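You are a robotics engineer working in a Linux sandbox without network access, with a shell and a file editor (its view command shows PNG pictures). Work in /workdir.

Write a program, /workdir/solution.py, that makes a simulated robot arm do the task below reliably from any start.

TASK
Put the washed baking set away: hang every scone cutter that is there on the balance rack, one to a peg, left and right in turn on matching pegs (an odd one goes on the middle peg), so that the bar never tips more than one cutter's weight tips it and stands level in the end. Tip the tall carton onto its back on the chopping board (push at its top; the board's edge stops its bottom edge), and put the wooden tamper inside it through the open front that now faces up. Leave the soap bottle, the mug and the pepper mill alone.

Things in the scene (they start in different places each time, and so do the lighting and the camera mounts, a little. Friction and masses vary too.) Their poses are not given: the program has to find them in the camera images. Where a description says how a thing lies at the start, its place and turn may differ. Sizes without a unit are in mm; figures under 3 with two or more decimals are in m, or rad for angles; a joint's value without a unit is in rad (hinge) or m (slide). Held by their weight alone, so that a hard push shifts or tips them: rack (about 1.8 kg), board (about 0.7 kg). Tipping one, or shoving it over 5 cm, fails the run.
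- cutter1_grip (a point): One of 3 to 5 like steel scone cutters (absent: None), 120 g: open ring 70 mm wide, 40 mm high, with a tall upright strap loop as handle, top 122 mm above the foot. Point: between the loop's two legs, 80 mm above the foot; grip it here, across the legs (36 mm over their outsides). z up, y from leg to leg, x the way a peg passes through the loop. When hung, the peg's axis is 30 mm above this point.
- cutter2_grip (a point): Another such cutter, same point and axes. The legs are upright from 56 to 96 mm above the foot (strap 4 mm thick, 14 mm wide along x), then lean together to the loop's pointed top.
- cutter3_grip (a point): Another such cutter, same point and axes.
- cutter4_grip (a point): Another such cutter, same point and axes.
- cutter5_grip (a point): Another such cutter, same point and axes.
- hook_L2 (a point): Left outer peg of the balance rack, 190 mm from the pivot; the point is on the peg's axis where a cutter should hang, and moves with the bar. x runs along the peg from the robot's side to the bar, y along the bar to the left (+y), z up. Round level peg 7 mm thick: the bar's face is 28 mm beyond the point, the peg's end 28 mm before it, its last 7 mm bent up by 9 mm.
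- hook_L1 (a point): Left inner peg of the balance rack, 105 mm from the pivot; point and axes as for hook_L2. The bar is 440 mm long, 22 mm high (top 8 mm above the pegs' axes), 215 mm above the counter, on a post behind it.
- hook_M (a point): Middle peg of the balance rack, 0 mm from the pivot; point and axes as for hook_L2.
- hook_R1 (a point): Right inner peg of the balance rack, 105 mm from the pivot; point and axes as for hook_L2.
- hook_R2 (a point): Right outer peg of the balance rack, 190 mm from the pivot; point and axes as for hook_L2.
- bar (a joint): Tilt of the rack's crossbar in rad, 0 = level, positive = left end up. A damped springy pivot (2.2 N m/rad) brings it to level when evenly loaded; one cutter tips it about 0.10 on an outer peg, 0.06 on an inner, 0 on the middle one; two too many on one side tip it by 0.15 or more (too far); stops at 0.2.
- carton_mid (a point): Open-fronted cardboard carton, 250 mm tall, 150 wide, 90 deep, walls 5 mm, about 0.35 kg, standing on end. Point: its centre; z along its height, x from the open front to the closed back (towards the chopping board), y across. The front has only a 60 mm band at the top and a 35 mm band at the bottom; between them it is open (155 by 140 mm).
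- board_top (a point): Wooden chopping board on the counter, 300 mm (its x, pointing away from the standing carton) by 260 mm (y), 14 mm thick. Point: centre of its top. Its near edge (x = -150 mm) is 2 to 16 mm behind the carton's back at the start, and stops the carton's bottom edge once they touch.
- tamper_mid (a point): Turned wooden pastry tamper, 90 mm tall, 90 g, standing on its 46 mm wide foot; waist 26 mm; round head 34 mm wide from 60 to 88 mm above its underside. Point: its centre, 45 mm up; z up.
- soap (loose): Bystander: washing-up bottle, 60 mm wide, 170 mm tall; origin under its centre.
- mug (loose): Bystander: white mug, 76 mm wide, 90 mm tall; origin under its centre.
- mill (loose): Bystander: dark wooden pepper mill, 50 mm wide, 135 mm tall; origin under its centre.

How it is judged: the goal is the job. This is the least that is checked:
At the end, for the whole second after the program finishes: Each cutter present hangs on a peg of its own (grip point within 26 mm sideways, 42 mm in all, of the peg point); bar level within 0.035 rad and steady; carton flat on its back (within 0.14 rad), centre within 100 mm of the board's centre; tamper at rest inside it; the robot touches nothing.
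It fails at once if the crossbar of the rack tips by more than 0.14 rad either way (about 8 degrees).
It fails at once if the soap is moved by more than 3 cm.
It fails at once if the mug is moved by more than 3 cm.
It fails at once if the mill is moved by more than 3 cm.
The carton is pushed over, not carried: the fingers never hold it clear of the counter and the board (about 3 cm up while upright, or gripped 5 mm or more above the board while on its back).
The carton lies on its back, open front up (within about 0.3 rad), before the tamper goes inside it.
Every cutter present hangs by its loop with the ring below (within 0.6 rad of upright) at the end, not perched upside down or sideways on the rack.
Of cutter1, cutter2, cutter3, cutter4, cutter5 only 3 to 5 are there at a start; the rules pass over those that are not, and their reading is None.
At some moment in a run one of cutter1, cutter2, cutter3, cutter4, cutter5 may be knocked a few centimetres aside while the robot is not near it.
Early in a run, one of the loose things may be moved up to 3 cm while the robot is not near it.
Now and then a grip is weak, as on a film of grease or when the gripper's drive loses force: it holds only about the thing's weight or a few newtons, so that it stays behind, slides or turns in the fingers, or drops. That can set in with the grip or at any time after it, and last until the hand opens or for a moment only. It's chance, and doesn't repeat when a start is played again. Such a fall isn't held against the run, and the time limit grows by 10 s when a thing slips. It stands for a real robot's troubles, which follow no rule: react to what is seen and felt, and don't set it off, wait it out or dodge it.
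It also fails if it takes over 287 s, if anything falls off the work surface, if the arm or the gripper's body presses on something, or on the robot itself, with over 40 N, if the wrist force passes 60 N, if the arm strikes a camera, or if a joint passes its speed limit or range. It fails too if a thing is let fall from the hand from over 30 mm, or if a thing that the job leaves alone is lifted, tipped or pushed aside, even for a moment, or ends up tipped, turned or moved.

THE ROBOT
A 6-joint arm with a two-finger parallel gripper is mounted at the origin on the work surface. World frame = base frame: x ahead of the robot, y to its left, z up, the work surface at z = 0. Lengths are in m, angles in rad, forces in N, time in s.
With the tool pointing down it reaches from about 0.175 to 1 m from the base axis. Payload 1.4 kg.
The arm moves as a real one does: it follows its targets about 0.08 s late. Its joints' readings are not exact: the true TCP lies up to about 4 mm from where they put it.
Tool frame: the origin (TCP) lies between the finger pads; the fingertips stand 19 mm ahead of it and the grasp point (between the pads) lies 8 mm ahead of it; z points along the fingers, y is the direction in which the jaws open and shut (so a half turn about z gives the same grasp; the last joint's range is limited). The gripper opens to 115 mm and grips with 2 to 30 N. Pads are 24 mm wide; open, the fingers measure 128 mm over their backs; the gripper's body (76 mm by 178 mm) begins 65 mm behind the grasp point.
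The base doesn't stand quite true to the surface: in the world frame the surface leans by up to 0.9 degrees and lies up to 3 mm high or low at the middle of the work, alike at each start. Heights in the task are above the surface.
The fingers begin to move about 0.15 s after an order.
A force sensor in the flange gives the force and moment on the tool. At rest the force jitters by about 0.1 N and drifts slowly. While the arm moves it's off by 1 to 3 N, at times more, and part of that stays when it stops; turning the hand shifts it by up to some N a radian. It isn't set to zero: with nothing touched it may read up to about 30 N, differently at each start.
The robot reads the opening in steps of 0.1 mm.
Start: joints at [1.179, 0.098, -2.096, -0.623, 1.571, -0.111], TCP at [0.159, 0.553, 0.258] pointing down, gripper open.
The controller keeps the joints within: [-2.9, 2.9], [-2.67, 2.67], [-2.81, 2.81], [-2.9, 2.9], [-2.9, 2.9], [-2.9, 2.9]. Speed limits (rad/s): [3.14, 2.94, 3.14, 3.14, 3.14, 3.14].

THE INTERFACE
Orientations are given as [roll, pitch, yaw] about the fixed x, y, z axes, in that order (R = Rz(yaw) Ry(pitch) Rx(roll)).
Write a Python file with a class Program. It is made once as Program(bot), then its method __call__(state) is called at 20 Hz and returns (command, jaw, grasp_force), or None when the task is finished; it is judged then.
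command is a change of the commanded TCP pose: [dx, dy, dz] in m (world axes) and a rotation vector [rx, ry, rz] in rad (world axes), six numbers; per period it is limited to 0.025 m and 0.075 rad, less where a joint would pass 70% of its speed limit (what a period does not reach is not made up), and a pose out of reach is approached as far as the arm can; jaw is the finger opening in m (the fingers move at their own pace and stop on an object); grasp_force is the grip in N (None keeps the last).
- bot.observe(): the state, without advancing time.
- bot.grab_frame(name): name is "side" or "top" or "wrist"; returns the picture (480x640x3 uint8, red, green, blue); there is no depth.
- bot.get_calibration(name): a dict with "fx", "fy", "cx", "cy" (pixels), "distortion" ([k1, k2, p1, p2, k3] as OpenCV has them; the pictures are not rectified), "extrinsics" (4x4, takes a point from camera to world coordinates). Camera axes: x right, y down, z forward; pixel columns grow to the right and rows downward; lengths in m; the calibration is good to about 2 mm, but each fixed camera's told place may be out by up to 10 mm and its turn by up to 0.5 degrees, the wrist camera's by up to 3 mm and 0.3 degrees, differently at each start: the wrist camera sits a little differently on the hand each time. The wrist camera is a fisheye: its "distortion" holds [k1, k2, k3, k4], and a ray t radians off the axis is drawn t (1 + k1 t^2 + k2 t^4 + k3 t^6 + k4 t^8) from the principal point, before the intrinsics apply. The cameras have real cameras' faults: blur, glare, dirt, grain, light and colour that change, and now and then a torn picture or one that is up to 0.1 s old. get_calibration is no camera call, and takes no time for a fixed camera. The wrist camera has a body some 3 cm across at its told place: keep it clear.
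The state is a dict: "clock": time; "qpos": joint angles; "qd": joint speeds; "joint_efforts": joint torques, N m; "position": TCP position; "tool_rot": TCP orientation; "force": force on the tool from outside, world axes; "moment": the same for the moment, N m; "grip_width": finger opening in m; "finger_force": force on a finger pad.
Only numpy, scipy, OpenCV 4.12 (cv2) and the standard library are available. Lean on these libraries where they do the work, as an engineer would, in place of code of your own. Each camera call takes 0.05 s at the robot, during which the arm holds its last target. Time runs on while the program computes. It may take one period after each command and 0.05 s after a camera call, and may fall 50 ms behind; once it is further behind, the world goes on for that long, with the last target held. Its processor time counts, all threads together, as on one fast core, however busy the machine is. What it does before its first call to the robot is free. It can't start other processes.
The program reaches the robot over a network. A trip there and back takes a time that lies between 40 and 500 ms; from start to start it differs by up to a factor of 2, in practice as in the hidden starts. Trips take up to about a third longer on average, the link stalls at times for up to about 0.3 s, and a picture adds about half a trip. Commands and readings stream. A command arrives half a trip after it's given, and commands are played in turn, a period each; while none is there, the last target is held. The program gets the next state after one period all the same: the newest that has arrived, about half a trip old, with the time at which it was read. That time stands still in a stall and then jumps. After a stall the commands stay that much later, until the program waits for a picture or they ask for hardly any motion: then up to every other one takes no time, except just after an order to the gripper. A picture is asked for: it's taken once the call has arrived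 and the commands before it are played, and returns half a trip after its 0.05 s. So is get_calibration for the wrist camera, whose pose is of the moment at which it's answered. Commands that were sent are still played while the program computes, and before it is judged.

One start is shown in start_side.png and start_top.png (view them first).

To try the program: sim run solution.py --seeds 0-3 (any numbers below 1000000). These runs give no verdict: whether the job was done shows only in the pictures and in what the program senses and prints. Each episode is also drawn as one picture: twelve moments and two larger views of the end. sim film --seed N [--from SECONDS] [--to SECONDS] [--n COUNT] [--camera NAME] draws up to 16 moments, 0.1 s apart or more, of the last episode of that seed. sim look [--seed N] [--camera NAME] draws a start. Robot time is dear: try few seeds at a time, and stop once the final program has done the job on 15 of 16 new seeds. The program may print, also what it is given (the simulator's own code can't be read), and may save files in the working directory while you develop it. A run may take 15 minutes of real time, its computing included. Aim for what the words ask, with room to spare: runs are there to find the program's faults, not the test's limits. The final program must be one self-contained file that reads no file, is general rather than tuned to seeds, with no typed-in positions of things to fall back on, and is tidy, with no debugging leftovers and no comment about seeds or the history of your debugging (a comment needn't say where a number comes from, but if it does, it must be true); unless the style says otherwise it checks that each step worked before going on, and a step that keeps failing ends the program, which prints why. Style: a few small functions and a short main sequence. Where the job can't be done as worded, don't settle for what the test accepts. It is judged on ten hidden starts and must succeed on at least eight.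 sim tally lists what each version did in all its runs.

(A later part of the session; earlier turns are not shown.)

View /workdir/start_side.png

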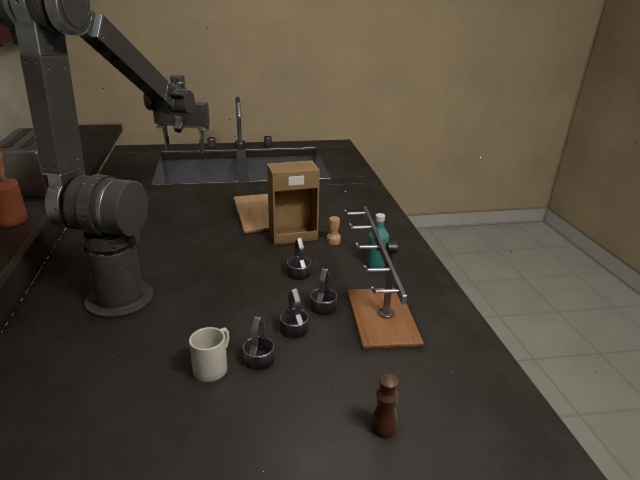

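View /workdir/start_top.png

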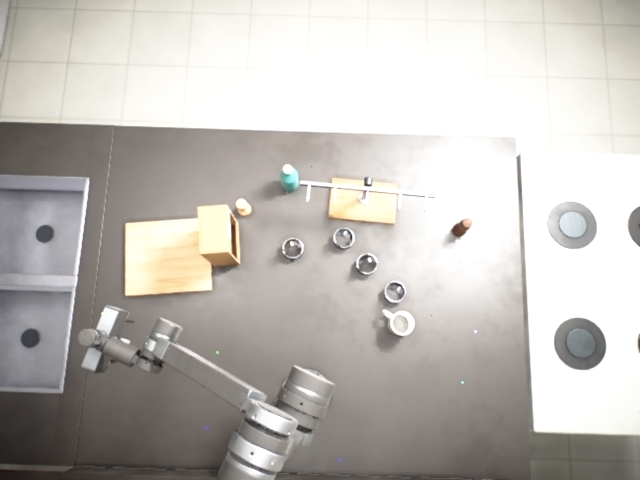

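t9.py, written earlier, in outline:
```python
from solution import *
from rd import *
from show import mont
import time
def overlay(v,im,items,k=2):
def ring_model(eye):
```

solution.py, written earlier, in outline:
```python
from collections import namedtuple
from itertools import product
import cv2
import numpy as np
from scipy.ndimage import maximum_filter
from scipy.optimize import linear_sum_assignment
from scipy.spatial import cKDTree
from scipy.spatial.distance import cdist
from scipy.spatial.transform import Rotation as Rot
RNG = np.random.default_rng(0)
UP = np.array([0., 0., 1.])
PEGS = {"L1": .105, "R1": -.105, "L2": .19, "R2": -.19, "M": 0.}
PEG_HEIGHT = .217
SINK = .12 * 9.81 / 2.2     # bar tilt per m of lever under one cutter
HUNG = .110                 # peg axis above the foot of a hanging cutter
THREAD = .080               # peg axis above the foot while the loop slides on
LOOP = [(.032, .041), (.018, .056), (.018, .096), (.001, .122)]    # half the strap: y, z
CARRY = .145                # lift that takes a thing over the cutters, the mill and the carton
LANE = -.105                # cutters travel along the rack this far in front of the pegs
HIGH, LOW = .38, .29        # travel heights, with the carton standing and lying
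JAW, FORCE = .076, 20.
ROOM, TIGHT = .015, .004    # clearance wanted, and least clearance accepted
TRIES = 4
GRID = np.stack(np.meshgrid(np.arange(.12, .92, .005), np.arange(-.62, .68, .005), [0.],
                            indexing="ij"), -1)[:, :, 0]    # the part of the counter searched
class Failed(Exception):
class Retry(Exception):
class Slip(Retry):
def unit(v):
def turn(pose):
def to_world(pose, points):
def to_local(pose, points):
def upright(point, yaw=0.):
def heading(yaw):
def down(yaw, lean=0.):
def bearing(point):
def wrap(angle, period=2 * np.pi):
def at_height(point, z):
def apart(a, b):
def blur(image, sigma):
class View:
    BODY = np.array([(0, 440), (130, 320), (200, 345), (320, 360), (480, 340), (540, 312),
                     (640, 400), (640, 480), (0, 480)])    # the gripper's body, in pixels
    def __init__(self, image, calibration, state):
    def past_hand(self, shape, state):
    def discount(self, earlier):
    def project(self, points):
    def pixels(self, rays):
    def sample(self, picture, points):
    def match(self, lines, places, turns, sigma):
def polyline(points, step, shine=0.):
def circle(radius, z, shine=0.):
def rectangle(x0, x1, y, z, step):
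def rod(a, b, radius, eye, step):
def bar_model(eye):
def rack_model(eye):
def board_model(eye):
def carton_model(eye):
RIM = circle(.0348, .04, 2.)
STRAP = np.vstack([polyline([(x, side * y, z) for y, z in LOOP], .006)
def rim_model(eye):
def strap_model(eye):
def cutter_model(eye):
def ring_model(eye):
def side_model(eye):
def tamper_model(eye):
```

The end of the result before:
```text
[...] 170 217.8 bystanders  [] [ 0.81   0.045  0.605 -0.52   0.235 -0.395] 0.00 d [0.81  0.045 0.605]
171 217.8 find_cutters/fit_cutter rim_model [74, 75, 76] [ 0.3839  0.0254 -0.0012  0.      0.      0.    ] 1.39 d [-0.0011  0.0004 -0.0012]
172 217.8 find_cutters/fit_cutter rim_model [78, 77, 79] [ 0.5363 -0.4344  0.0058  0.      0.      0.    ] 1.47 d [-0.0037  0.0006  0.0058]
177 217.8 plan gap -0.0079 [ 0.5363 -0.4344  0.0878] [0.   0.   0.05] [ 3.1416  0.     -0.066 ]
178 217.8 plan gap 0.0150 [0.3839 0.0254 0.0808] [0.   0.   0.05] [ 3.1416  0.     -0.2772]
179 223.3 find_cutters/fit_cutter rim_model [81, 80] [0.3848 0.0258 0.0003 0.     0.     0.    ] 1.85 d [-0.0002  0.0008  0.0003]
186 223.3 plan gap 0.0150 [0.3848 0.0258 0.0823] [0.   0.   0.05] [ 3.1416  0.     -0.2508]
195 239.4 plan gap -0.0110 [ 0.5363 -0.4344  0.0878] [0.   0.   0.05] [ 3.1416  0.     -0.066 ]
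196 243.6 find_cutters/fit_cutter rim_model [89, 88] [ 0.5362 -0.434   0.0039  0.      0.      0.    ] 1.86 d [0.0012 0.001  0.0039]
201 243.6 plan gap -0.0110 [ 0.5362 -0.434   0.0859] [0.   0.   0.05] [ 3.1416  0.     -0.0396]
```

```bash
cd /workdir && mkdir -p looks && cp pics/look_14.png looks/23.png && for s in $(seq 900 923); do f=$(sim look --seed $s --camera top | awk '{print $2}'); cp $f looks/$s.png; done; python3 -c "
import cv2,glob,numpy as np
fs=sorted(glob.glob('looks/9*.png'));ims=[cv2.imread(f) for f in fs];print(ims[0].shape)
for k,n in ((0,'a.png'),(12,'b.png')):
  cv2.imwrite(n,np.vstack([np.hstack([cv2.resize(i,(640,480)) for i in ims[k+j:k+j+3]]) for j in range(0,12,3)]))
"
```

View /workdir/a.png

View /workdir/b.png

```text
(480, 640, 3)
```

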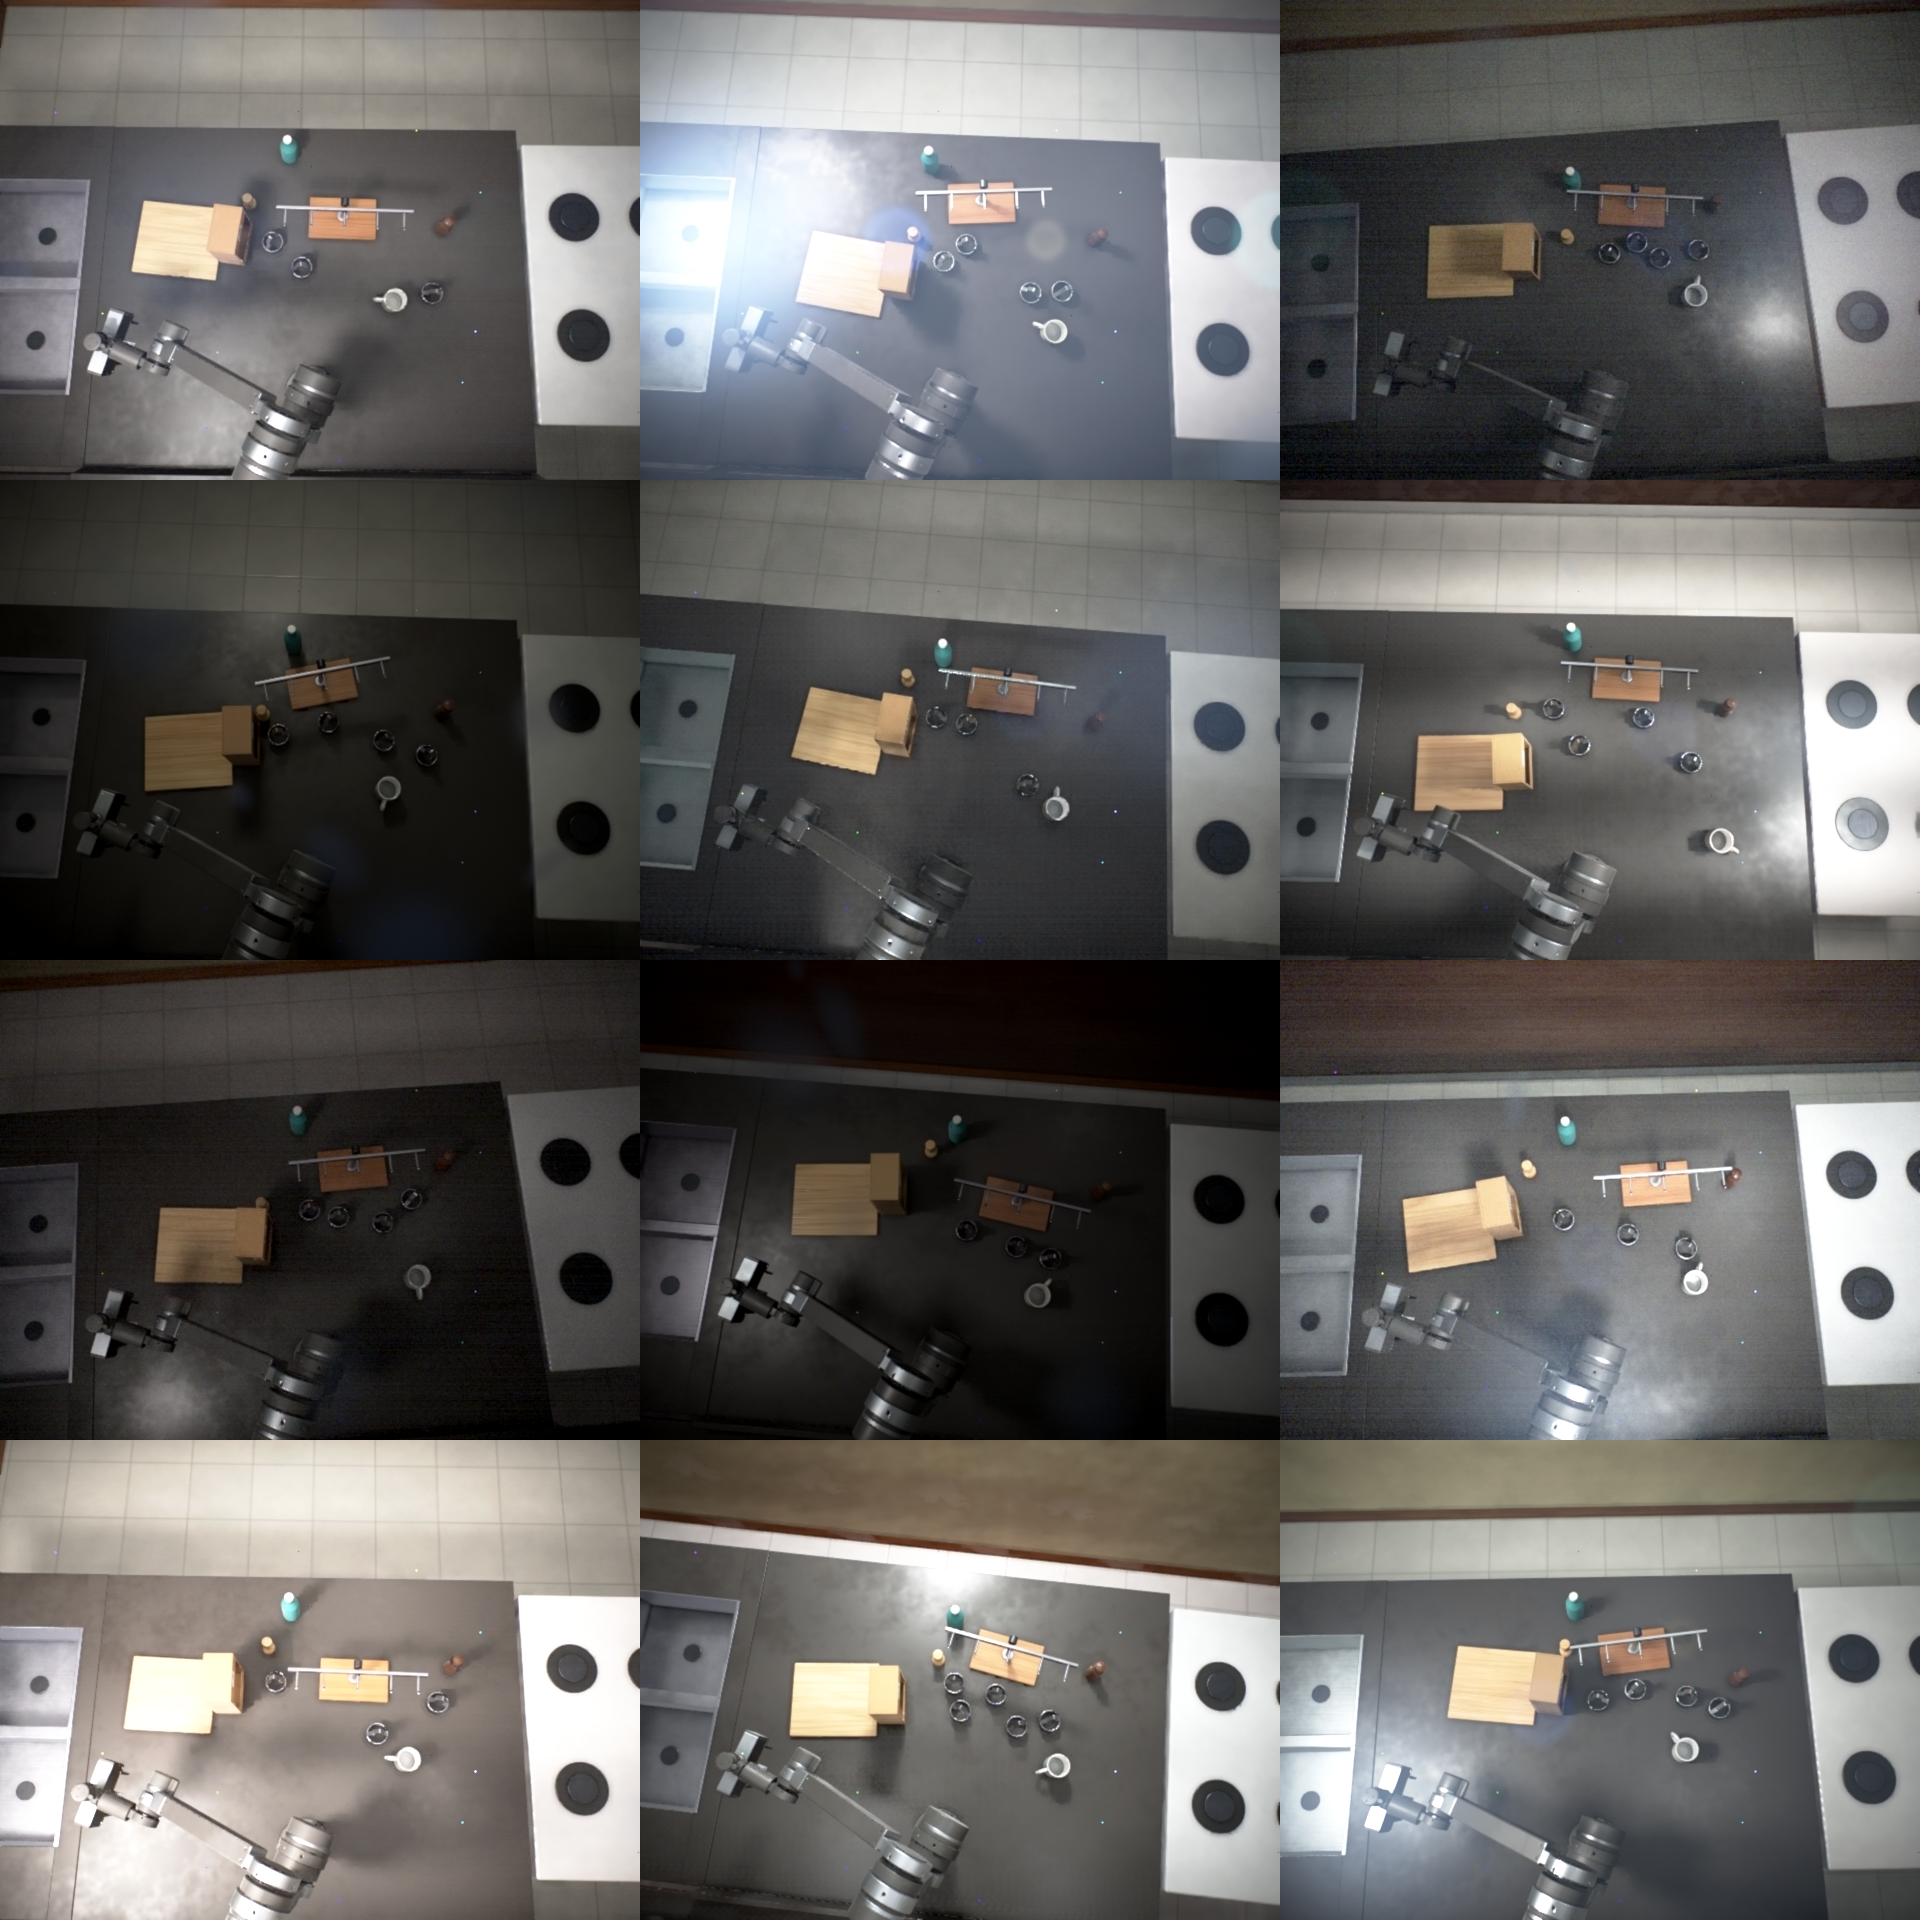

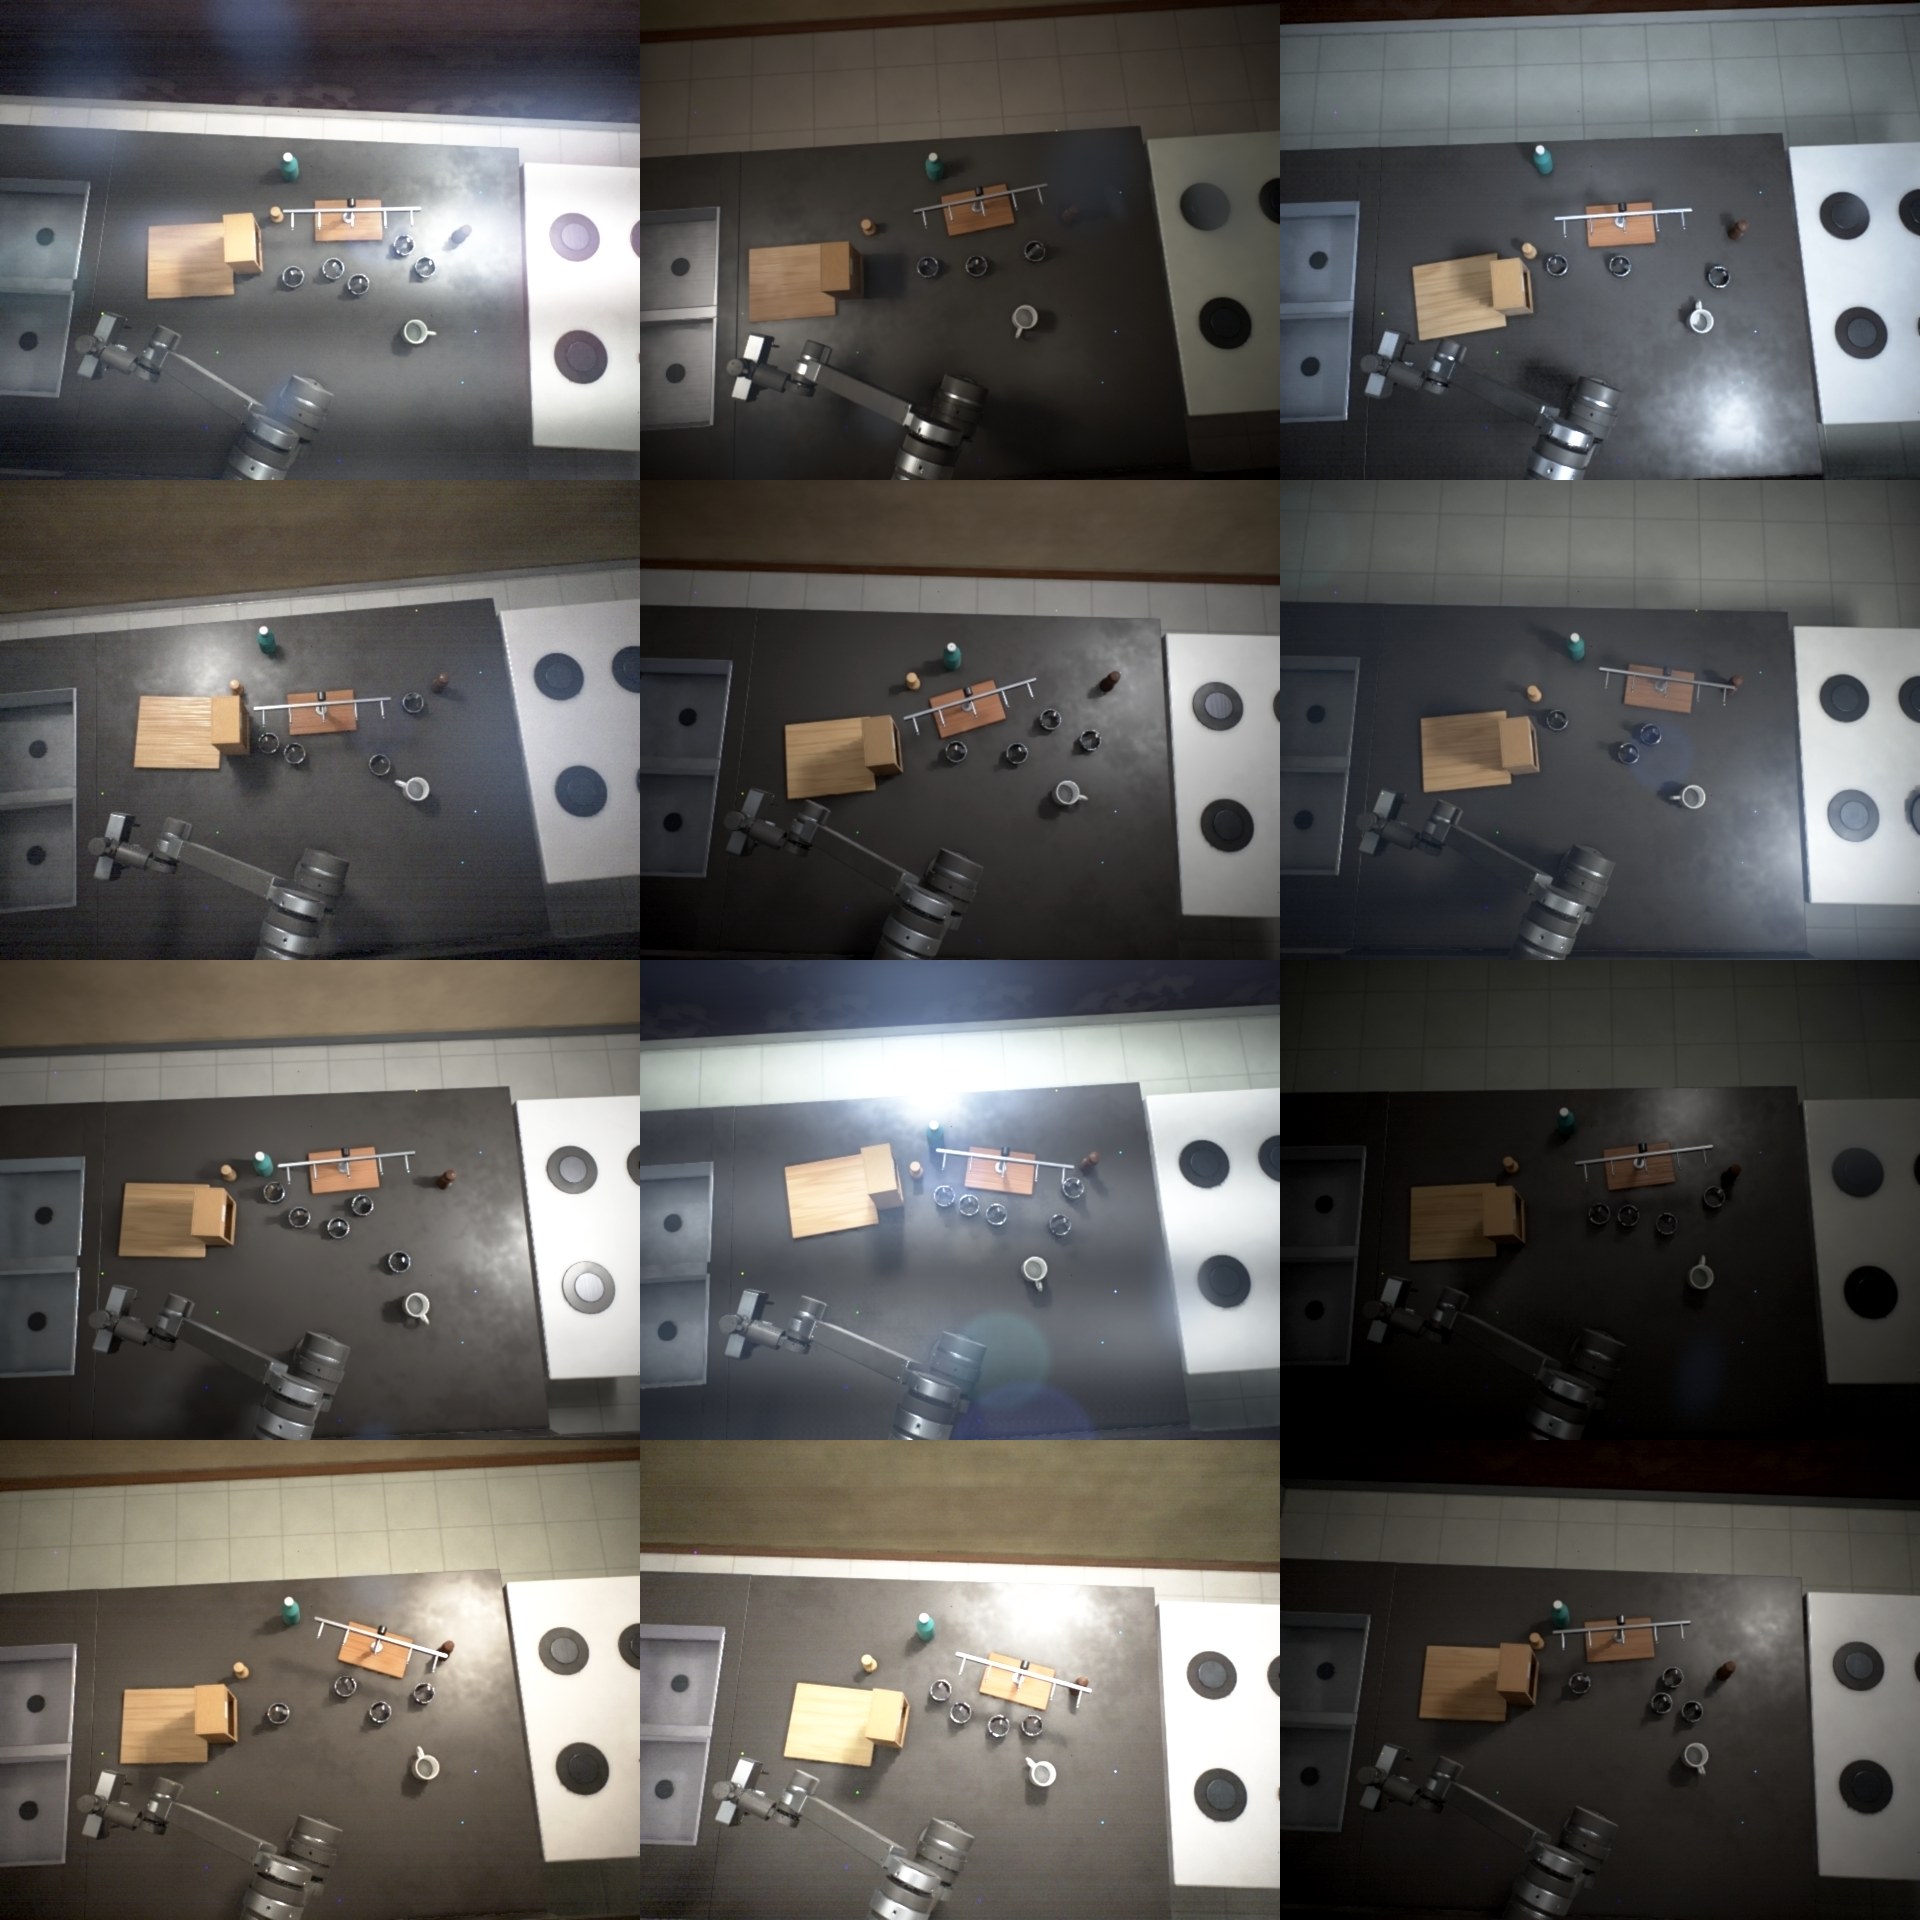

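```bash
cd /workdir && cat > t17.py <<'E'
from t9 import *
import solution as S
tags=[15570015,15490018,12500324,14540173,14870184,15860315,16040303,12800264,14070112]
R=[]
for tag in tags:
    L=rd(tag)
    F=[f for f in L['fits'] if 'held_pose' in f['who']][::2]
    for f in F:
        if f['model'] not in('tamper_model','cutter_model'): continue
        d=L['views'][f['views'][0]];v=View(d['im'],d['cal'],d['st']);m=getattr(S,f['model'])
        lean=Rot.from_euler('xyz',d['st']['tool_rot']).apply([0,0,1])[2]
        row=[f['model']=='tamper_model',np.arccos(-lean)]
        for s in (0,.008,.014,.022):
            taken=f['guess']+[0,0,s,0,0,0]
            c=fit(m,[v],taken,[.005,.005,.003,0,0,0])
            w=fit(m,[v],taken-(0,0,.012,0,0,0),[.006,.006,.014,0,.08,0],samples=1500)
            row+=[c[1],(taken[2]-c[0][2])*1000,w[1]/c[1],(taken[2]-w[0][2])*1000]
        R.append(row)
R=np.array(sorted(R));np.set_printoptions(precision=2,threshold=100000);print(R)
E
python3 t17.py
```

```text
[[ 0.    0.    0.41 -0.89  1.05  0.3   0.38  5.12  1.14  8.35  0.21  4.65  2.1  14.59  0.19 -2.64  2.33 22.61]
 [ 0.    0.    0.42  0.76  1.01  1.32  0.36  5.26  1.2   9.71  0.18  0.49  2.36 15.92  0.16 -2.96  2.63 23.63]
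 [ 0.    0.    0.4  -0.97  1.02  0.12  0.35  4.74  1.17  8.07  0.19  4.91  2.12 14.1   0.18 -2.4   2.29 22.18]
 [ 0.    0.    0.42 -0.31  1.   -0.28  0.37  5.04  1.11  6.95  0.21  5.19  2.   13.97  0.16 -1.32  2.68 20.77]
 [ 0.    0.    0.39 -0.64  1.06  0.48  0.36  5.01  1.16  8.37  0.18  4.82  2.28 14.28  0.12  1.18  3.43 22.62]
 [ 0.    0.    0.41 -3.89  1.04 -1.02  0.41  3.86  1.04  7.18  0.27  4.92  1.58 13.23  0.15  2.29  2.87 20.42]
 [ 0.    0.    0.36 -0.87  1.02  0.45  0.35  5.49  1.06  8.12  0.14 -2.36  2.72 14.35  0.15  1.11  2.44 21.98]
 [ 0.    0.    0.4  -1.09  1.   -0.93  0.38  5.18  1.05  6.88  0.19  5.35  2.14 13.02  0.16 -3.2   2.44 21.38]
 [ 0.    0.    0.39 -1.25  1.   -1.11  0.36  4.89  1.07  7.5   0.17  5.44  2.23 12.63  0.16 -3.24  2.37 20.5 ]
 [ 0.    0.    0.38  0.2   1.04  1.52  0.33  5.28  1.21 10.13  0.15  0.47  2.67 16.09  0.15 -1.88  2.71 23.75]
 [ 0.    0.    0.37 -2.92  1.11 -0.72  0.36  4.3   1.13  6.86  0.25  5.54  1.67 13.17  0.13  1.21  3.09 21.08]
 [ 0.    0.    0.41 -1.44  1.12  0.33  0.4   5.13  1.17  8.13  0.2   4.59  2.28 14.33  0.16 -2.86  2.87 22.36]
 [ 0.    0.    0.38  0.01  1.01  0.98  0.33  5.25  1.15  9.03  0.15  4.2   2.49 14.56  0.14 -2.31  2.74 22.62]
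 [ 0.    0.    0.43 -0.97  1.02 -0.1   0.39  4.92  1.13  8.1   0.19  4.18  2.31 14.2   0.17 -2.89  2.55 22.11]
 [ 0.    0.    0.35  0.4   1.    0.62  0.28  4.52  1.25  8.72  0.16  3.87  2.24 14.1   0.14 -2.54  2.46 22.42]
 [ 0.    0.    0.38  0.1   1.    0.54  0.31  4.82  1.23  8.49  0.17  3.87  2.25 14.41  0.16 -2.45  2.37 22.35]
 [ 0.    0.    0.4  -0.69  1.01  0.2   0.36  4.75  1.14  8.1   0.17  3.91  2.42 14.44  0.16 -2.47  2.5  22.13]
 [ 0.    0.    0.46 -1.51  1.04 -0.09  0.43  4.71  1.1   7.72  0.24  5.74  1.98 14.09  0.18 -3.43  2.69 22.03]
 [ 0.    0.    0.42  0.72  1.    0.85  0.34  5.16  1.24  8.72  0.18  4.94  2.3  15.08  0.16 -1.67  2.7  22.98]
 [ 0.    0.    0.41  1.39  1.01  2.05  0.3   5.17  1.38  9.84  0.15  4.07  2.69 16.05  0.16 -1.1   2.61 23.9 ]
 [ 0.    0.    0.37 -0.49  1.05  0.93  0.33  5.4   1.18  8.97  0.18  4.69  2.22 14.96  0.15  2.32  2.65 22.79]
 [ 0.    0.    0.38 -0.22  1.07  0.75  0.34  5.04  1.2   9.03  0.18  4.89  2.28 14.92  0.14 -1.91  2.92 23.02]
 [ 0.    0.    0.36 -2.72  1.   -2.5   0.35  4.72  1.01  4.67  0.21  4.99  1.69 10.59  0.17 -4.07  2.07 19.6 ]
 [ 0.    0.    0.42  0.05  1.02  1.79  0.33  4.79  1.29  9.56  0.16 -1.43  2.7  15.98  0.17 -1.76  2.54 23.8 ]
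 [ 0.    0.    0.35 -1.56  1.   -1.26  0.34  5.4   1.02  6.61  0.16  2.59  2.15 12.52  0.14 -2.69  2.52 20.5 ]
 [ 0.    0.    0.38  0.22  1.03  2.07  0.34  5.82  1.13  9.68  0.2   5.45  1.9  16.09  0.17 -1.57  2.35 23.85]
 [ 0.    0.    0.44 -2.6   1.02 -1.66  0.44  4.7   1.04  6.6   0.26  5.46  1.73 12.63  0.15  1.    3.01 20.7 ]
 [ 0.    0.    0.34  1.53  1.    1.93  0.29  5.99  1.17  9.27  0.16  4.68  2.21 15.87  0.15 -0.26  2.34 23.48]
 [ 0.    0.    0.41  0.72  1.07  1.58  0.33  5.28  1.32  9.92  0.15 -0.02  2.88 15.8   0.17 -2.16  2.57 23.95]
 [ 0.    0.    0.38  0.53  1.01 -0.33  0.33  5.59  1.15  7.44  0.15  4.4   2.51 13.37  0.18 -0.75  2.09 21.25]
 [ 0.    0.    0.47  0.27  1.03  1.43  0.4   4.64  1.2   9.13  0.19  3.62  2.53 15.46  0.17 -1.75  2.85 23.24]
 [ 0.    0.2   0.34 -0.82  1.01 -0.49  0.33  5.49  1.03  8.1   0.21  4.71  1.65 13.12  0.14  3.82  2.54 22.28]
 [ 0.    0.2   0.38 -2.13  1.01 -1.33  0.36  4.54  1.04  6.85  0.22  4.89  1.76 13.17  0.16 -1.17  2.44 21.2 ]
 [ 0.    0.4   0.41  1.32  1.    0.95  0.36  5.43  1.13  9.07  0.18 -2.39  2.29 15.19  0.18  4.86  2.29 23.1 ]
 [ 0.    0.4   0.43  0.99  1.02  0.83  0.36  4.98  1.21  9.18  0.2  -3.49  2.18 15.06  0.2   3.63  2.13 23.11]
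 [ 0.    0.4   0.41  0.79  1.01  0.96  0.37  5.4   1.12  8.64  0.23  4.66  1.82 14.67  0.13  4.56  3.17 22.87]
 [ 0.    0.4   0.39  0.63  1.03  0.36  0.35  4.67  1.16  7.81  0.2   4.47  2.03 14.21  0.15  3.68  2.62 21.82]
 [ 0.    0.6   0.36  3.73  1.    4.01  0.26  4.37  1.42 11.96  0.17  4.1   2.11 17.93  0.14  5.32  2.57 25.89]
 [ 0.    0.6   0.29  1.97  1.01  1.03  0.23  5.26  1.24  9.73  0.14 -3.96  2.08 15.16  0.15  2.03  1.99 23.3 ]
 [ 0.    0.6   0.37  3.14  1.01  3.    0.28  5.96  1.31 10.53  0.18  5.32  2.09 17.08  0.15  3.61  2.49 25.08]
 [ 0.    0.6   0.36  1.58  1.01  2.89  0.31  5.18  1.19 10.5   0.18  4.36  1.98 16.56  0.14  3.9   2.61 24.59]
 [ 0.    0.6   0.38  2.58  1.01  2.5   0.28  5.05  1.37 10.25  0.22  4.72  1.78 16.68  0.11  4.84  3.38 24.59]
 [ 0.    0.84  0.15  1.6   1.23 24.87  0.13  4.83  1.43 29.17  0.08 -3.02  2.19 17.65  0.1  -3.62  1.76 25.64]
 [ 0.    0.85  0.16  1.87  1.11  0.95  0.14  0.03  1.31 18.71  0.13  0.87  1.43 23.3   0.15  0.41  1.22 22.88]
 [ 0.    0.85  0.15  1.7   1.18 13.31  0.13 -3.08  1.39 15.66  0.14  0.79  1.39  5.53  0.13 -0.39  1.33 21.56]
 [ 0.    0.85  0.16  1.41  1.15 14.41  0.14 -0.62  1.28  7.19  0.14  0.71  1.38  5.68  0.12  3.74  1.5  21.79]
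 [ 1.    0.    0.31  1.05  1.01  1.56  0.26  4.99  1.21  9.91  0.17  5.93  1.81 15.82  0.14  3.58  2.17 23.83]
 [ 1.    0.    0.35 -1.39  1.06 28.92  0.34  4.52  1.19  3.74  0.27  6.4   1.5   9.38  0.16  2.24  2.48 17.7 ]
 [ 1.    0.    0.36 -1.17  1.02  0.06  0.34  4.66  1.09  8.85  0.25  4.82  1.45 14.19  0.16 -1.1   2.31 22.04]
 [ 1.    0.    0.35 -1.74  1.13 29.38  0.35  4.13  1.13 36.4   0.25  4.68  1.44 29.55  0.18  5.06  2.25 17.03]
 [ 1.    0.    0.35 -2.43  1.14 31.63  0.35  4.75  1.11 34.86  0.26  5.04  1.46 37.84  0.17  2.99  2.34 17.46]
 [ 1.    0.    0.26 -3.36  1.14 -2.98  0.26  3.41  1.15  3.89  0.22  5.05  1.38 10.19  0.11  3.9   2.63 17.78]
 [ 1.    0.    0.22  5.2   1.49 -2.2   0.26  3.18  1.15  7.4   0.17  3.2   1.93 11.91  0.14  0.87  2.27 19.98]
 [ 1.    0.    0.27  0.34  1.05 -0.21  0.24  5.53  1.2   7.94  0.22  4.8   1.29 14.22  0.13  3.46  2.26 22.13]
 [ 1.    0.    0.33 -0.88  1.01  0.08  0.3   4.75  1.1   8.39  0.16  3.19  2.09 14.12  0.11 -2.39  2.88 22.6 ]
 [ 1.    0.    0.34 -1.73  1.03 -2.54  0.34  4.93  1.01  5.96  0.25  4.57  1.39 11.37  0.14  1.66  2.45 19.87]
 [ 1.    0.    0.21  4.51  1.51 -2.41  0.25  3.37  1.26  5.75  0.17  3.45  1.92 11.95  0.14  2.55  2.26 19.77]
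 [ 1.    0.    0.27  0.4   1.    0.98  0.22  4.94  1.22  8.57  0.16  5.15  1.69 14.6   0.13  5.07  2.1  22.5 ]
 [ 1.    0.    0.21  0.94  1.04  0.04  0.2   4.27  1.05  8.22  0.15  0.74  1.42 19.23  0.15  1.58  1.47 15.46]
 [ 1.    0.    0.38  0.65  1.08 -2.67  0.34  5.51  1.21  5.38  0.25  5.29  1.66 11.18  0.18  4.95  2.26 19.06]
 [ 1.    0.3   0.3  -1.69  1.14 37.8   0.29  4.32  1.02  6.21  0.2   4.7   1.49 12.37  0.17  3.9   1.74 20.79]
 [ 1.    0.3   0.3  -2.82  1.18 40.73  0.29  4.33  1.01  6.46  0.23  4.66  1.3  13.14  0.17  4.47  1.73 20.79]
 [ 1.    0.3   0.28 -2.84  1.09 32.86  0.28  4.25  1.    5.56  0.23  5.62  1.23 11.37  0.15  5.73  1.83 19.79]
 [ 1.    0.3   0.28 -2.49  1.13 34.73  0.28  4.33  1.    5.43  0.23  5.21  1.26 11.46  0.18  4.56  1.58 19.1 ]
 [ 1.    0.3   0.3  -1.89  1.01 -1.25  0.3   4.63  1.02  6.76  0.22  4.74  1.37 12.89  0.18  5.21  1.69 20.58]
 [ 1.    0.3   0.29 -2.38  1.19 40.59  0.29  4.2   1.02  5.36  0.21  4.56  1.4  11.39  0.17  4.42  1.68 19.23]
 [ 1.    0.3   0.29 -2.63  0.99 -2.27  0.29  4.57  0.96 34.55  0.21  4.48  1.42 11.45  0.17  3.88  1.71 19.27]
 [ 1.    0.3   0.3  -3.53  1.01 -4.5   0.3   3.16  1.    3.79  0.25  4.44  1.24  9.56  0.18  5.01  1.74 17.89]
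 [ 1.    0.3   0.24 -1.87  1.08 30.33  0.23  5.16  1.07 36.43  0.18  4.89  1.29 12.24  0.12 -4.32  2.   18.96]
 [ 1.    0.3   0.31 -2.37  1.   -2.67  0.31  4.09  1.01  5.29  0.25  4.7   1.24 11.37  0.16  5.03  1.91 19.58]
 [ 1.    0.3   0.26 -1.67  1.09 -4.16  0.25  4.43  1.14  3.38  0.23  4.79  1.25  8.75  0.16  5.    1.72 16.81]]
```

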